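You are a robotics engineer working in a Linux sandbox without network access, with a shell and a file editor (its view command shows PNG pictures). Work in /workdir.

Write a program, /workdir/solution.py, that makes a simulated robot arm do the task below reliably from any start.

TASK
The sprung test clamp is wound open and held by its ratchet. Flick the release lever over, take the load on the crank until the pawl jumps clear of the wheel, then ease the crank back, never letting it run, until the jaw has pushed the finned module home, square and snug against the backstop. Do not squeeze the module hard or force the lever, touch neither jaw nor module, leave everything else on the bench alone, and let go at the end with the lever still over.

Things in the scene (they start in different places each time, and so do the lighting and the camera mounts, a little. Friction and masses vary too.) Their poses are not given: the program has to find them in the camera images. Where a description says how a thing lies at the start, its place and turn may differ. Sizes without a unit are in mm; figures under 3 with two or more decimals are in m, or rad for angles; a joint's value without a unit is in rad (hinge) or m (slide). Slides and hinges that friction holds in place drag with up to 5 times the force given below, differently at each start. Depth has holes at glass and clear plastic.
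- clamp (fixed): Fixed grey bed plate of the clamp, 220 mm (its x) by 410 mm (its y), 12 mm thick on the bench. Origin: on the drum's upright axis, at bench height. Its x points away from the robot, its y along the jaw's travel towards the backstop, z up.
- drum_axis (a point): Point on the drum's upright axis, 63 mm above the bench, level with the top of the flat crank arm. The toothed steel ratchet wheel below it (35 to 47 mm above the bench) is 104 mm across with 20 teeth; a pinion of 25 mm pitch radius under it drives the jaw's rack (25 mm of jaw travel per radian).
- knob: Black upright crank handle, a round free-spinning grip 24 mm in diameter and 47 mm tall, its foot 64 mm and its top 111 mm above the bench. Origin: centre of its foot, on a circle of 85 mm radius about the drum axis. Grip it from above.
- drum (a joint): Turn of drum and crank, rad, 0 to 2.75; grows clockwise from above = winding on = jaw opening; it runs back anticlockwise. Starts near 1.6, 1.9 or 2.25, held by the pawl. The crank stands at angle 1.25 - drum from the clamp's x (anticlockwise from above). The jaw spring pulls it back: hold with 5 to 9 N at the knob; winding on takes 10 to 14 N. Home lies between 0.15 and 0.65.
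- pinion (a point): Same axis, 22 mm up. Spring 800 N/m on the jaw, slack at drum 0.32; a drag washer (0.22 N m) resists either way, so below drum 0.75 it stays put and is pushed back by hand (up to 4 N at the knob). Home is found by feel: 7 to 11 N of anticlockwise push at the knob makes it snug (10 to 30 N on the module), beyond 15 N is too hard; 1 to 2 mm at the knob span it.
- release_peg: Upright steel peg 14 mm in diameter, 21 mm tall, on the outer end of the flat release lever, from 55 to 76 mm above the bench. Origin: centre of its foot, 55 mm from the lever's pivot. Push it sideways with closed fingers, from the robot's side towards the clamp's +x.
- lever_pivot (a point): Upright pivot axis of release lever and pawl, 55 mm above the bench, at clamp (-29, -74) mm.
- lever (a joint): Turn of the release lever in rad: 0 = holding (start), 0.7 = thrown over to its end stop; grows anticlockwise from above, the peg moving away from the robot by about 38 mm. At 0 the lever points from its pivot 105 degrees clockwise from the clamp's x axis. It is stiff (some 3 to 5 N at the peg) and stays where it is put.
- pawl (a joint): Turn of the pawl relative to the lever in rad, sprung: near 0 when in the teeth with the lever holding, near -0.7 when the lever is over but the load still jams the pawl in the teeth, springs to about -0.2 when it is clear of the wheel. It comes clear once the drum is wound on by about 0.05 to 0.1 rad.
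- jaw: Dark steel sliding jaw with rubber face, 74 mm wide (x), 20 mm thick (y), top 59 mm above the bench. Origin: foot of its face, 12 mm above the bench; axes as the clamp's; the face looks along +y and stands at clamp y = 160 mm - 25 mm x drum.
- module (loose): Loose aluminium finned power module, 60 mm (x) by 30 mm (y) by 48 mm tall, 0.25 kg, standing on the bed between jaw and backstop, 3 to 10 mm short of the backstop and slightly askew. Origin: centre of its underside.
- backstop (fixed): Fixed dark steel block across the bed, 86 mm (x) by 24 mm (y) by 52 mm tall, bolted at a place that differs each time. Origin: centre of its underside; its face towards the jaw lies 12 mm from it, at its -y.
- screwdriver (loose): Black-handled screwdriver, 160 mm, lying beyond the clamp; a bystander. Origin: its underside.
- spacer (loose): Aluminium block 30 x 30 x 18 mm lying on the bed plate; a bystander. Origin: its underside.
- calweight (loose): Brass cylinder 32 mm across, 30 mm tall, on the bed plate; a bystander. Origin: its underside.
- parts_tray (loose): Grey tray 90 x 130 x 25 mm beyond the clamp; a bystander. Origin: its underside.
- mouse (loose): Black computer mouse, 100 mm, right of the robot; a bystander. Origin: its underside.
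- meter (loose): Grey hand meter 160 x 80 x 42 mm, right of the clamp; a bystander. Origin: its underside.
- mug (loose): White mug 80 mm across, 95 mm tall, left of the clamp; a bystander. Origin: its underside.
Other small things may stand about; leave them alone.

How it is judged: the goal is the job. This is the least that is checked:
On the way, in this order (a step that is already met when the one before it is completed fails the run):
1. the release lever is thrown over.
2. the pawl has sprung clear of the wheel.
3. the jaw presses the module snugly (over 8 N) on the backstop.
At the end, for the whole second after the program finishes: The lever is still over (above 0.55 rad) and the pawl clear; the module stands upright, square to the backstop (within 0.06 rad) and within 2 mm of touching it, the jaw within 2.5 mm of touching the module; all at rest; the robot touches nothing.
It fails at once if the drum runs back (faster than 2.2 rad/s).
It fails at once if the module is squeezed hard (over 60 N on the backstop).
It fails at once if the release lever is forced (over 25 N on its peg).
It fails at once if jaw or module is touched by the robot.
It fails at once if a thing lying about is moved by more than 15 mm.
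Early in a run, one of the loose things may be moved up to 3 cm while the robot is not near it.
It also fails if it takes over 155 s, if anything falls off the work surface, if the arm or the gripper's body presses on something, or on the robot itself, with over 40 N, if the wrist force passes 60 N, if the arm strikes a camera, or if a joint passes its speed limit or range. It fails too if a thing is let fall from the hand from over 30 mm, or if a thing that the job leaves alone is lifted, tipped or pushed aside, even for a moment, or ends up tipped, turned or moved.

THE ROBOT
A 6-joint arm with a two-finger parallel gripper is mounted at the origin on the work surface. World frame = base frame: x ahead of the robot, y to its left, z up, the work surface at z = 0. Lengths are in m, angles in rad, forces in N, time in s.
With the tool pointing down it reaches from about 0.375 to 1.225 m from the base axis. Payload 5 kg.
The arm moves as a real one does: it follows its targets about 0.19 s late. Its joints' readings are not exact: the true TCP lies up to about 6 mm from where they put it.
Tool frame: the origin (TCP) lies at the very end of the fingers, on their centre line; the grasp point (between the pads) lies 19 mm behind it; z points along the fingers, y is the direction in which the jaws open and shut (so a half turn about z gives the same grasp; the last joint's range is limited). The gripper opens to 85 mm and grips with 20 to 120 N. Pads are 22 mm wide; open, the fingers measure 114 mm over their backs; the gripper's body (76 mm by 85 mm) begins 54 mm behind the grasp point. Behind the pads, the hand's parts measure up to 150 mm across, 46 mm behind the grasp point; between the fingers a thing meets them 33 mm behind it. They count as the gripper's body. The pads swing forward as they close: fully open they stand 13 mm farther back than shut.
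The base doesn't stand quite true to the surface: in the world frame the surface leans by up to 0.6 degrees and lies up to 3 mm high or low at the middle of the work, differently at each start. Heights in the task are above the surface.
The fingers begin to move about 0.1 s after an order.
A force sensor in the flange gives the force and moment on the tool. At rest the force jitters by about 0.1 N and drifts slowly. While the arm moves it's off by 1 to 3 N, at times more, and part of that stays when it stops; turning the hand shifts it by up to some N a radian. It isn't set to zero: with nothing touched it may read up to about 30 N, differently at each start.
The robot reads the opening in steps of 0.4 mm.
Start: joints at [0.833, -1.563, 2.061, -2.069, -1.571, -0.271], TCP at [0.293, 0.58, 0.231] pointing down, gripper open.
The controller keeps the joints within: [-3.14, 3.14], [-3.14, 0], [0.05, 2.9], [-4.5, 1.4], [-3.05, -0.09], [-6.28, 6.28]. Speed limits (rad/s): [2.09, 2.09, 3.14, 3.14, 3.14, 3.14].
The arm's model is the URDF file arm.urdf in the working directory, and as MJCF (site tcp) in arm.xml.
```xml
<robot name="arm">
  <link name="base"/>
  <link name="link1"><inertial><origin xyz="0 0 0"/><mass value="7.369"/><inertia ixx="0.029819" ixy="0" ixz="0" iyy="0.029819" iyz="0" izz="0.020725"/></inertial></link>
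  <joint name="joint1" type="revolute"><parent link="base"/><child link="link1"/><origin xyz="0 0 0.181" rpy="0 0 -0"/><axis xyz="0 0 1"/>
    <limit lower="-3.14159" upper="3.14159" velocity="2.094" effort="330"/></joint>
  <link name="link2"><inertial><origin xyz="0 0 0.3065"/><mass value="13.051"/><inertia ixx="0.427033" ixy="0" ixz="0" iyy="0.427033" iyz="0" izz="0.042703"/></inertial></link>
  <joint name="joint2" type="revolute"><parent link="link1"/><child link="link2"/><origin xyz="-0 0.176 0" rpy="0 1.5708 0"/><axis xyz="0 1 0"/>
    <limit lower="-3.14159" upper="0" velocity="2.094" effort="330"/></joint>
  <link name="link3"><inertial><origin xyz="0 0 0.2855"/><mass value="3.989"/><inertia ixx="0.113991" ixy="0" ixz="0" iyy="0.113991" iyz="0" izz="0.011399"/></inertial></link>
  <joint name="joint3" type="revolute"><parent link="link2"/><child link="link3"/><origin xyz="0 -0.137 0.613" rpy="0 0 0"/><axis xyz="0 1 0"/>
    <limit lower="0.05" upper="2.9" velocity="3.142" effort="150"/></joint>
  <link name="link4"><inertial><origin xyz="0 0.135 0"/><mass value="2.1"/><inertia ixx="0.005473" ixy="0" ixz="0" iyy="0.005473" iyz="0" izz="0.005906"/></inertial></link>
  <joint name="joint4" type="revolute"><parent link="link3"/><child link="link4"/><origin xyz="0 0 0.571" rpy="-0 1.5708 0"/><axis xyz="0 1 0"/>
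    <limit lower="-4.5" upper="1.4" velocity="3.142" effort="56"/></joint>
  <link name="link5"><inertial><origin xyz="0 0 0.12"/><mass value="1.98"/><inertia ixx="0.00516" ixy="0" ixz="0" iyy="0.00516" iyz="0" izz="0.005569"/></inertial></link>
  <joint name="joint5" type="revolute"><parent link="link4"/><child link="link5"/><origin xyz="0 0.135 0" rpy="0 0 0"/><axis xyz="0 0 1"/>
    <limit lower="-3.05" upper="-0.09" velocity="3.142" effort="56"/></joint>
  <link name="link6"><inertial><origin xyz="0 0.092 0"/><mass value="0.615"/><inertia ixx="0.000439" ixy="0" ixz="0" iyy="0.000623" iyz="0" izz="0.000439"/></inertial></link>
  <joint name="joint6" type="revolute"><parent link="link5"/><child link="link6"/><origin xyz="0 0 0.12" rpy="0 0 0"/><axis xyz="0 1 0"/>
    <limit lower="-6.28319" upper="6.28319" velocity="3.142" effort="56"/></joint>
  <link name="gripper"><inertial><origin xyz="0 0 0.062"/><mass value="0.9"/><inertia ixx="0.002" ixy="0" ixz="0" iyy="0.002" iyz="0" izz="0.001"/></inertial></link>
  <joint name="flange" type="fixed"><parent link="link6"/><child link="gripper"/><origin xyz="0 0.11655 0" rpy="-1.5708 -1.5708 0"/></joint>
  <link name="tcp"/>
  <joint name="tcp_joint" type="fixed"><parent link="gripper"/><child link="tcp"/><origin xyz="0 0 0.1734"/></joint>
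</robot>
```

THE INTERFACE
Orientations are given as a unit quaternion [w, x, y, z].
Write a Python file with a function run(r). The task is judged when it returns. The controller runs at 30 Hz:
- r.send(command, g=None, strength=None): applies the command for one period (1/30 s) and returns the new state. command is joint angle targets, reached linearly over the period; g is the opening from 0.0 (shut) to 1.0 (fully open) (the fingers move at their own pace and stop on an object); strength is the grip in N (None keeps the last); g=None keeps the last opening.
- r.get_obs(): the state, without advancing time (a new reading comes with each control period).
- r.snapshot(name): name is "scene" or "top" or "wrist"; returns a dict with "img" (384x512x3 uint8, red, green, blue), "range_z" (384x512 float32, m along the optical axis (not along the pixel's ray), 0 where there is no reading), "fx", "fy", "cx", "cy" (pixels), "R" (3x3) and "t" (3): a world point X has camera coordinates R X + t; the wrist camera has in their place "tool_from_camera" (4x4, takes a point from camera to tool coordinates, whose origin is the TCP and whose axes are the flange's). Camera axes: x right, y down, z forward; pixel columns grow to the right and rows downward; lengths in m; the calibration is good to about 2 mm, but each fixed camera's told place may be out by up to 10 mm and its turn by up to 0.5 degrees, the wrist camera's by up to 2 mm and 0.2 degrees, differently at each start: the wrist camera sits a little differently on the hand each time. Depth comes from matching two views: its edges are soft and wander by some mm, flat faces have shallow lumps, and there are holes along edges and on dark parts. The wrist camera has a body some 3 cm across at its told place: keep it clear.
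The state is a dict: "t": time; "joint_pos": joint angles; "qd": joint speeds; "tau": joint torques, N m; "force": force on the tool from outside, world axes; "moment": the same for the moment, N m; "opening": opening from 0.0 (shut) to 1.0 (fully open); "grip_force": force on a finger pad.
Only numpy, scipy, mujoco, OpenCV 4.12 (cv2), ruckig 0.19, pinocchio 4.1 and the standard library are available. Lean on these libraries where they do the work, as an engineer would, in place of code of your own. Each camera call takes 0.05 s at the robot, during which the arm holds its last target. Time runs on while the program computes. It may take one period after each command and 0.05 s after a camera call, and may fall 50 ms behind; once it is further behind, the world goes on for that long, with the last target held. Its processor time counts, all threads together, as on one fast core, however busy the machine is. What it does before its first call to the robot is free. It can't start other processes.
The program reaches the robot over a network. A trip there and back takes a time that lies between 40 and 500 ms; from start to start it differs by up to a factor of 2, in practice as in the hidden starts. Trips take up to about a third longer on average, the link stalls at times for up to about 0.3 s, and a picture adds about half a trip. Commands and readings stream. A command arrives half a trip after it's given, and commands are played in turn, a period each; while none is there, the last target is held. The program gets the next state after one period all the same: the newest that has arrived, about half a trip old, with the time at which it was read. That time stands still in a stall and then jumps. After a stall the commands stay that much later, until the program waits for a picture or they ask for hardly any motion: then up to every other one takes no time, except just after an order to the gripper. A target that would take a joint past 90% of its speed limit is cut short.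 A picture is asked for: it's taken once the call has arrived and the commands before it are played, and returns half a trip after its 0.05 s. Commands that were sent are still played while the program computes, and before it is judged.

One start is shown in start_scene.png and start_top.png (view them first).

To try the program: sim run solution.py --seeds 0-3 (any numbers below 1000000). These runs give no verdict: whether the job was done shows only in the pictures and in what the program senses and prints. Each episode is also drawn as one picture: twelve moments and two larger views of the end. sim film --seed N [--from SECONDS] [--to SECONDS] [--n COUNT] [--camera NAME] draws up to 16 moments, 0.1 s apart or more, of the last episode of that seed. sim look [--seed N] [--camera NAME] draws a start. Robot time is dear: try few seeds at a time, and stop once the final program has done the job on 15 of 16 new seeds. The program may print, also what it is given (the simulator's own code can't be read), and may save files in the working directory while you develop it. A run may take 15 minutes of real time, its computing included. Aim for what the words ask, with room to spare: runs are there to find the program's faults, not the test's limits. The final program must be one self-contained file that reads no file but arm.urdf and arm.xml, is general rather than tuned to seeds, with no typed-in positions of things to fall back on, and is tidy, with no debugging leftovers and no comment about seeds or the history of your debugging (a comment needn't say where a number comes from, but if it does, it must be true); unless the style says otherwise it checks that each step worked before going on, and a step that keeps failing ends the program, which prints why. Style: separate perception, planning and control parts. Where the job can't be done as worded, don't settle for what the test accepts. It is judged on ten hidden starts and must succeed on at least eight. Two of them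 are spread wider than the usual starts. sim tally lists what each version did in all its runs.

```bash
cd /workdir; ls -la; cat arm.xml; sim --help; nproc
```

View /workdir/start_scene.png

View /workdir/start_top.png

```text
total 548
drwxr-xr-x  3 agent agent   4096 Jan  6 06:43 .
drwxr-xr-x 23 root  root    4096 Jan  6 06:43 ..
-rw-r--r--  1 agent agent   2861 Jan  1  1970 arm.urdf
-rw-r--r--  1 agent agent   1916 Jan  1  1970 arm.xml
drwxr-xr-x  2 agent agent   4096 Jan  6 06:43 pics
-rw-r--r--  1 agent agent 278306 Jan  1  1970 start_scene.png
-rw-r--r--  1 agent agent 261468 Jan  1  1970 start_top.png
<mujoco model="arm">
  <compiler angle="radian" eulerseq="XYZ"/>
  <worldbody>
    <body name="link1" pos="0 0 0.181" euler="0 0 -0">
      <joint name="joint1" axis="0 0 1" range="-3.14159 3.14159" armature="7.38"/>
      <inertial pos="0 0 0" mass="7.369" fullinertia="0.029819 0.029819 0.020725 0 0 0"/>
      <body name="link2" pos="-0 0.176 0" euler="0 1.5708 0">
        <joint name="joint2" axis="0 1 0" range="-3.14159 0" armature="7.38"/>
        <inertial pos="0 0 0.3065" mass="13.051" fullinertia="0.427033 0.427033 0.042703 0 0 0"/>
        <body name="link3" pos="0 -0.137 0.613" euler="0 0 0">
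          <joint name="joint3" axis="0 1 0" range="0.05 2.9" armature="2.77"/>
          <inertial pos="0 0 0.2855" mass="3.989" fullinertia="0.113991 0.113991 0.011399 0 0 0"/>
          <body name="link4" pos="0 0 0.571" euler="-0 1.5708 0">
            <joint name="joint4" axis="0 1 0" range="-4.5 1.4" armature="0.847"/>
            <inertial pos="0 0.135 0" mass="2.1" fullinertia="0.005473 0.005473 0.005906 0 0 0"/>
            <body name="link5" pos="0 0.135 0" euler="0 0 0">
              <joint name="joint5" axis="0 0 1" range="-3.05 -0.09" armature="0.839"/>
              <inertial pos="0 0 0.12" mass="1.98" fullinertia="0.00516 0.00516 0.005569 0 0 0"/>
              <body name="link6" pos="0 0 0.12" euler="0 0 0">
                <joint name="joint6" axis="0 1 0" range="-6.28319 6.28319" armature="0.833"/>
                <inertial pos="0 0.092 0" mass="0.615" fullinertia="0.000439 0.000623 0.000439 0 0 0"/>
                <body name="gripper" pos="0 0.11655 0" euler="-1.5708 -1.5708 0">
                  <inertial pos="0 0 0.062" mass="0.9" diaginertia="0.002 0.002 0.001"/>
                  <site name="tcp" pos="0 0 0.1734"/>
                </body>
              </body>
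            </body>
          </body>
        </body>
      </body>
    </body>
  </worldbody>
</mujoco>usage: sim [-h] {run,look,film,tally} ...

positional arguments:
  {run,look,film,tally}

options:
  -h, --help            show this help message and exit
4
```

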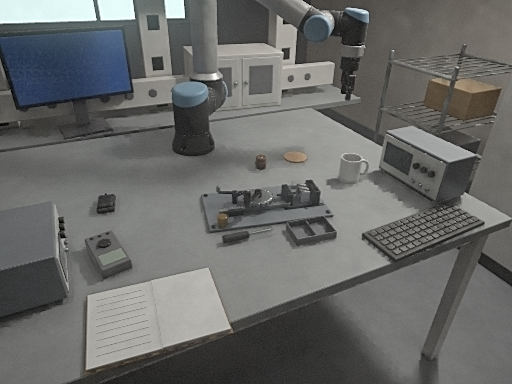

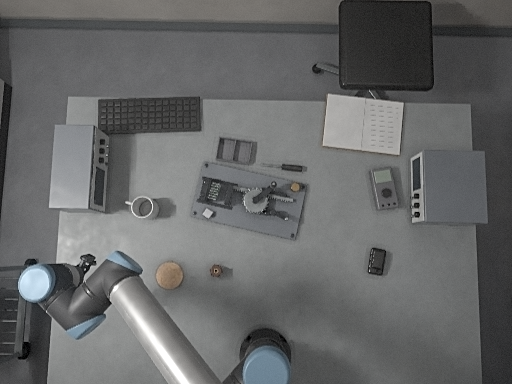

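```bash
cd /workdir; sim run --help; sim look --help; sim film --help; sim tally; ls pics; python3 -c "
import cv2
a=cv2.imread('start_top.png')[140:260,180:320];b=cv2.imread('start_scene.png')[150:260,190:350]
cv2.imwrite('/tmp/a.png',cv2.resize(a,None,fx=7,fy=7,interpolation=cv2.INTER_CUBIC));cv2.imwrite('/tmp/b.png',cv2.resize(b,None,fx=7,fy=7,interpolation=cv2.INTER_CUBIC))"; python3 -c "import matplotlib; print(matplotlib.__version__)"
```

View /tmp/a.png

View /tmp/b.png

```text
usage: sim run [-h] [--seeds SEEDS] [--film] program

positional arguments:
  program

options:
  -h, --help     show this help message and exit
  --seeds SEEDS
  --film
usage: sim look [-h] [--seed SEED] [--camera CAMERA]

options:
  -h, --help       show this help message and exit
  --seed SEED
  --camera CAMERA
usage: sim film [-h] [--seed SEED] [--from START] [--to STOP] [--n N]
                [--camera CAMERA]

options:
  -h, --help       show this help message and exit
  --seed SEED
  --from START
  --to STOP
  --n N
  --camera CAMERA
no runs yet
Traceback (most recent call last):
  File "<string>", line 1, in <module>
    import matplotlib; print(matplotlib.__version__)
    ^^^^^^^^^^^^^^^^^
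ModuleNotFoundError: No module named 'matplotlib'
```

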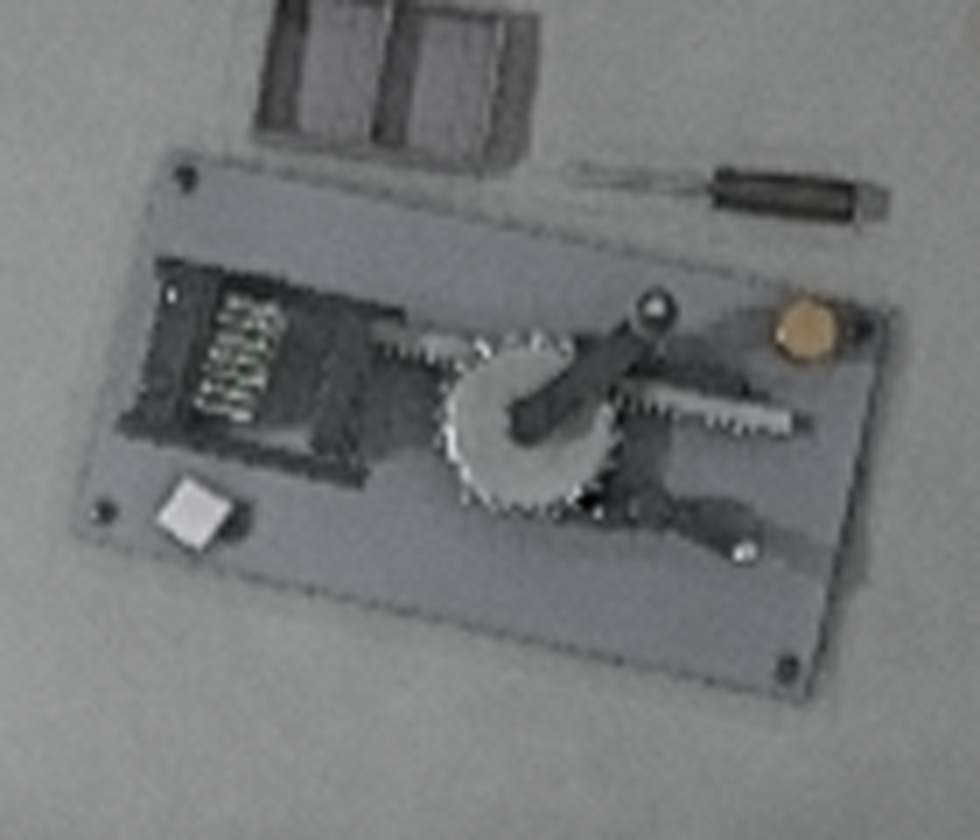

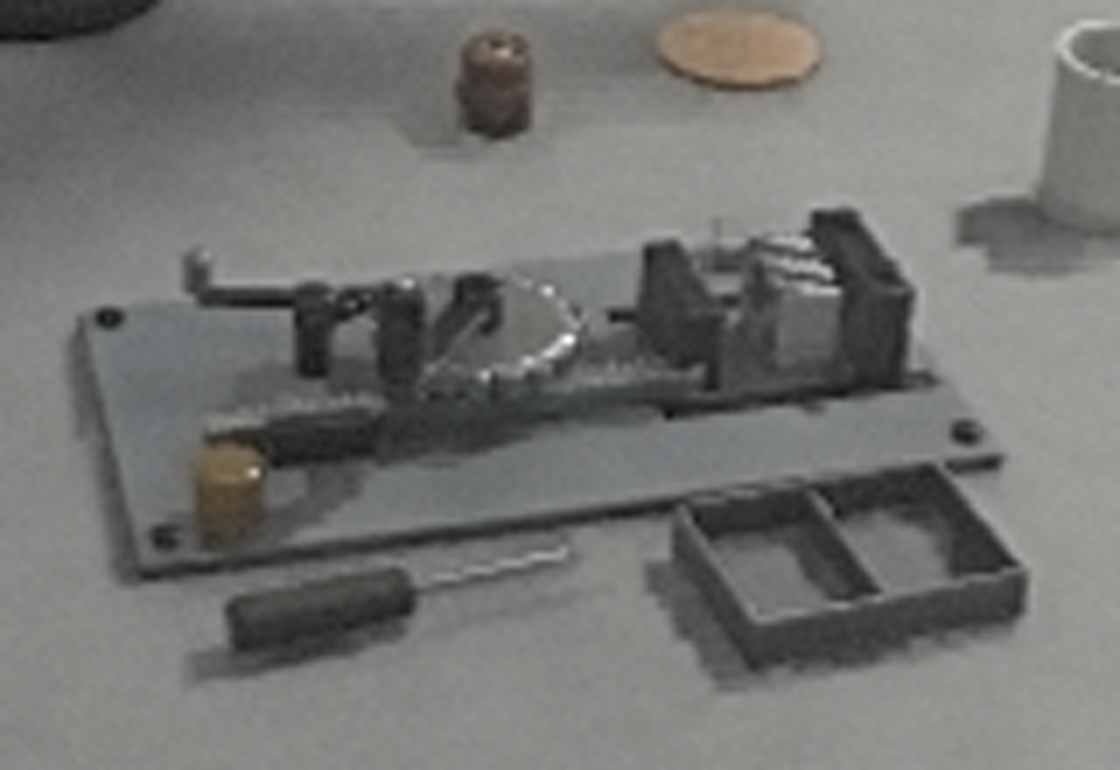

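```bash
cd /workdir; mkdir -p data; cat > probe0.py <<'E'
import numpy as np, pickle, time
def run(r):
    o=r.get_obs(); print(o)
    d={n:r.snapshot(n) for n in ("top","scene","wrist")}
    print(r.get_obs()['t'])
    for n in d: print(n,{k:v for k,v in d[n].items() if k not in('img','range_z')})
    ts=[]
    for i in range(20):
        ts.append(r.send(o['joint_pos'])['t'])
    print(np.round(ts,3))
    d['obs']=o
    pickle.dump(d,open('data/p0_%d.pkl'%int(abs(o['force'][0])*1e4),'wb'))
E
sim run probe0.py --seeds 0-3; ls data pics
```

```text
seed 0: ran (4.67 s)
  peaks (forces smoothed over 0.04 s; joint_speed as a share of its limit): {'wrist_N': 0.03, 'joint_speed': 0.0}
  printed:
    {'t': 0.0, 'joint_pos': array([ 0.83299851, -1.56330059,  2.06120253, -2.06879952, -1.5707998 ,
           -0.27100362]), 'qd': array([ 0.0003323 , -0.00025628, -0.00086457, -0.00031786, -0.00038072,
           -0.00012601]), 'tau': array([-3.18633264e-02, -4.22904884e+01, -4.13760674e+01, -4.11499498e+00,
           -7.07568340e-03,  2.09968521e-03]), 'force': array([ 3.14560923,  5.58735804, -9.32957615]), 'moment': array([ 0.12977791, -0.17506508, -0.06002616]), 'grip_force': 0.0, 'opening': 1.0018149882903982}
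    2.1417
    top {'fx': 422.64355088356444, 'fy': 422.64355088356444, 'cx': 254.48483854326554, 'cy': 201.18524036456628, 'R': array([[-0.01016791, -0.99993567, -0.00502601],
           [-0.98978628,  0.01077921, -0.14215104],
           [ 0.14219608,  0.0035293 , -0.98983222]]), 't': array([0.02851988, 0.58402763, 1.5501093 ])}
    scene {'fx': 378.0526876434695, 'fy': 378.0526876434695, 'cx': 258.2340834801803, 'cy': 192.66811971176452, 'R': array([[ 0.45711037,  0.88935001,  0.01032832],
           [ 0.48196729, -0.23792964, -0.84326568],
           [-0.74750093,  0.3904434 , -0.53739772]]), 't': array([-0.29354235, -0.20316784,  1.69687652])}
    wrist {'fx': 408.4235562567217, 'fy': 408.4235562567217, 'cx': 263.7965479033132, 'cy': 191.68906783678275, 'tool_from_camera': array([[-2.11107278e-04, -9.47851923e-01, -3.18710978e-01,
             8.26325087e-02],
           [ 9.99999881e-01, -3.40518070e-04,  3.50328235e-04,
            -6.99011145e-04],
           [-4.40586138e-04, -3.18710866e-01,  9.47851882e-01,
            -1.43203680e-01],
           [ 0.00000000e+00,  0.00000000e+00,  0.00000000e+00,
             1.00000000e+00]])}
    [2.175 2.208 2.242 2.275 2.275 2.308 2.342 2.375 2.408 2.442 2.583 2.617
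     2.65  2.667 2.7   2.733 2.767 2.8   2.833 2.875]
seed 1: ran (4.07 s)
  peaks (forces smoothed over 0.04 s; joint_speed as a share of its limit): {'wrist_N': 0.04, 'joint_speed': 0.0}
  printed:
    {'t': 0.0, 'joint_pos': array([ 0.83300033, -1.56329906,  2.0612002 , -2.06880123, -1.5707992 ,
           -0.27099902]), 'qd': array([-8.19459377e-05,  1.77734073e-04, -5.35793403e-04, -2.09756971e-04,
            6.41164242e-04,  2.11863108e-04]), 'tau': array([-4.50548749e-01, -4.15523205e+01, -4.15960372e+01, -4.13451555e+00,
           -5.56292200e-03,  4.72211258e-03]), 'force': array([ 0.70537725, -5.65349776, -2.41457764]), 'moment': array([-0.04844277,  0.03034489, -0.06871374]), 'grip_force': 0.0, 'opening': 1.0018149882903982}
    1.6417
    top {'fx': 422.64355088356444, 'fy': 422.64355088356444, 'cx': 254.48483854326554, 'cy': 201.18524036456628, 'R': array([[-0.02022691, -0.9997793 , -0.00567641],
           [-0.9899793 ,  0.02082163, -0.13966905],
           [ 0.13975641,  0.00279446, -0.99018197]]), 't': array([0.05472399, 0.57194721, 1.57040769])}
    scene {'fx': 378.0526876434695, 'fy': 378.0526876434695, 'cx': 258.2340834801803, 'cy': 192.66811971176452, 'R': array([[ 0.47346441,  0.88080355,  0.00406865],
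           [ 0.45303667, -0.23955736, -0.85870254],
           [-0.75537357,  0.40840834, -0.51245819]]), 't': array([-0.30625715, -0.19941133,  1.68891438])}
    wrist {'fx': 408.4235562567217, 'fy': 408.4235562567217, 'cx': 263.7965479033132, 'cy': 191.68906783678275, 'tool_from_camera': array([[-2.11107278e-04, -9.47851923e-01, -3.18710978e-01,
             8.26325573e-02],
           [ 9.99999881e-01, -3.40518070e-04,  3.50328235e-04,
            -6.97715930e-04],
           [-4.40586138e-04, -3.18710866e-01,  9.47851882e-01,
            -1.43206105e-01],
           [ 0.00000000e+00,  0.00000000e+00,  0.00000000e+00,
             1.00000000e+00]])}
    [1.65  1.683 1.717 1.75  1.783 1.933 1.942 1.975 2.008 2.042 2.075 2.125
     2.158 2.192 2.225 2.242 2.242 2.25  2.283 2.317]
seed 2: ran (4.83 s)
  peaks (forces smoothed over 0.04 s; joint_speed as a share of its limit): {'wrist_N': 0.03, 'joint_speed': 0.0}
  printed:
    {'t': 0.0, 'joint_pos': array([ 0.8330026 , -1.56329894,  2.06120119, -2.06879966, -1.57080109,
           -0.27099787]), 'qd': array([-8.46588762e-05, -2.45390868e-04,  4.18933451e-04, -6.85413507e-05,
            3.88531173e-04, -3.56270092e-04]), 'tau': array([ 6.71107417e-02, -4.24730776e+01, -4.13230435e+01, -4.11044836e+00,
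           -5.65392749e-03, -3.65833892e-03]), 'force': array([-0.23928825, -1.88555943, -8.09338862]), 'moment': array([ 0.08026549,  0.10504533, -0.02541382]), 'grip_force': 0.0, 'opening': 1.0018149882903982}
    2.3083
    top {'fx': 422.64355088356444, 'fy': 422.64355088356444, 'cx': 254.48483854326554, 'cy': 201.18524036456628, 'R': array([[ 0.01138876, -0.99985786,  0.01243239],
           [-0.98871483, -0.01311744, -0.14923444],
           [ 0.14937631, -0.01059249, -0.98872368]]), 't': array([0.01628614, 0.58813706, 1.57403043])}
    scene {'fx': 378.0526876434695, 'fy': 378.0526876434695, 'cx': 258.2340834801803, 'cy': 192.66811971176452, 'R': array([[ 0.45129061,  0.89229684, -0.01196386],
           [ 0.47395924, -0.25102738, -0.84400704],
           [-0.75610808,  0.37522207, -0.53619863]]), 't': array([-0.28321784, -0.21945705,  1.69910919])}
    wrist {'fx': 408.4235562567217, 'fy': 408.4235562567217, 'cx': 263.7965479033132, 'cy': 191.68906783678275, 'tool_from_camera': array([[-2.11107278e-04, -9.47851923e-01, -3.18710978e-01,
             8.26305143e-02],
           [ 9.99999881e-01, -3.40518070e-04,  3.50328235e-04,
            -6.97488700e-04],
           [-4.40586138e-04, -3.18710866e-01,  9.47851882e-01,
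            -1.43208438e-01],
           [ 0.00000000e+00,  0.00000000e+00,  0.00000000e+00,
             1.00000000e+00]])}
    [2.35  2.383 2.417 2.45  2.483 2.517 2.542 2.575 2.608 2.642 2.675 2.708
     2.742 2.758 2.758 2.758 2.758 2.792 2.825 2.858]
seed 3: ran (4.78 s)
  peaks (forces smoothed over 0.04 s; joint_speed as a share of its limit): {'wrist_N': 0.03, 'joint_speed': 0.0}
  printed:
    {'t': 0.0, 'joint_pos': array([ 0.83300091, -1.56329927,  2.06119948, -2.06879978, -1.5707969 ,
           -0.27099993]), 'qd': array([-1.71852619e-04,  2.35787447e-04,  2.70358668e-04,  2.60601589e-04,
           -1.79797704e-04,  3.70920712e-05]), 'tau': array([ 5.15163208e-01, -4.26610589e+01, -4.12704023e+01, -4.09962862e+00,
            1.48388145e-02, -7.39942021e-04]), 'force': array([2.73665309, 0.21050067, 0.68821617]), 'moment': array([-0.0007074 , -0.03721103, -0.01078036]), 'grip_force': 0.0, 'opening': 1.0018149882903982}
    2.1917
    top {'fx': 422.64355088356444, 'fy': 422.64355088356444, 'cx': 254.48483854326554, 'cy': 201.18524036456628, 'R': array([[ 0.02343802, -0.99971689, -0.00409805],
           [-0.99076999, -0.02268043, -0.13364291],
           [ 0.13351213,  0.00719255, -0.99102108]]), 't': array([0.03019237, 0.5628537 , 1.57690175])}
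    scene {'fx': 378.0526876434695, 'fy': 378.0526876434695, 'cx': 258.2340834801803, 'cy': 192.66811971176452, 'R': array([[ 4.53351574e-01,  8.91331626e-01,  5.32801074e-04],
           [ 4.88265064e-01, -2.47842555e-01, -8.36762388e-01],
           [-7.45700729e-01,  3.79607694e-01, -5.47565906e-01]]), 't': array([-0.28201489, -0.23721375,  1.70044032])}
    wrist {'fx': 408.4235562567217, 'fy': 408.4235562567217, 'cx': 263.7965479033132, 'cy': 191.68906783678275, 'tool_from_camera': array([[-2.11107278e-04, -9.47851923e-01, -3.18710978e-01,
             8.26314530e-02],
           [ 9.99999881e-01, -3.40518070e-04,  3.50328235e-04,
            -6.98664371e-04],
           [-4.40586138e-04, -3.18710866e-01,  9.47851882e-01,
            -1.43205330e-01],
           [ 0.00000000e+00,  0.00000000e+00,  0.00000000e+00,
             1.00000000e+00]])}
    [2.225 2.258 2.292 2.325 2.408 2.442 2.475 2.508 2.542 2.633 2.667 2.7
     2.733 2.758 2.792 2.825 2.858 2.892 2.925 2.958]
seed 0 drawn, picture: /workdir/pics/film_4_0.png
seed 1 drawn, picture: /workdir/pics/film_4_1.png
seed 2 drawn, picture: /workdir/pics/film_4_2.png
seed 3 drawn, picture: /workdir/pics/film_4_3.png
4 run
data:
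p0_2392.pkl
p0_27366.pkl
p0_31456.pkl
p0_7053.pkl

pics:
film_4_0.png
film_4_1.png
film_4_2.png
film_4_3.png
```

```bash
cd /workdir; cat > viz.py <<'E'
import numpy as np, cv2, pickle, glob
def cloud(s,T=None):
    z=s['range_z'];v,u=np.mgrid[:384,:512]
    P=np.stack([(u-s['cx'])/s['fx']*z,(v-s['cy'])/s['fy']*z,z],-1)
    if T is None: return (P-s['t'])@s['R']
    return P@T[:3,:3].T+T[:3,3]
def hcol(h,valid,lo=-.01,hi=.12):
    c=cv2.applyColorMap(np.uint8(np.clip((h-lo)/(hi-lo),0,1)*255),cv2.COLORMAP_TURBO);c[~valid]=0;return c
if __name__=='__main__':
    rows=[]
    for f in sorted(glob.glob('data/p0_*')):
        d=pickle.load(open(f,'rb'));s=d['top'];P=cloud(s)
        a=s['img'][...,::-1];b=hcol(P[...,2],s['range_z']>0)
        rows.append(cv2.resize(np.hstack([a[110:290,130:380],b[110:290,130:380]]),None,fx=2,fy=2))
    cv2.imwrite('/tmp/a.png',np.vstack(rows))
E
python3 viz.py
```

View /tmp/a.png

View /workdir/pics/film_4_1.png

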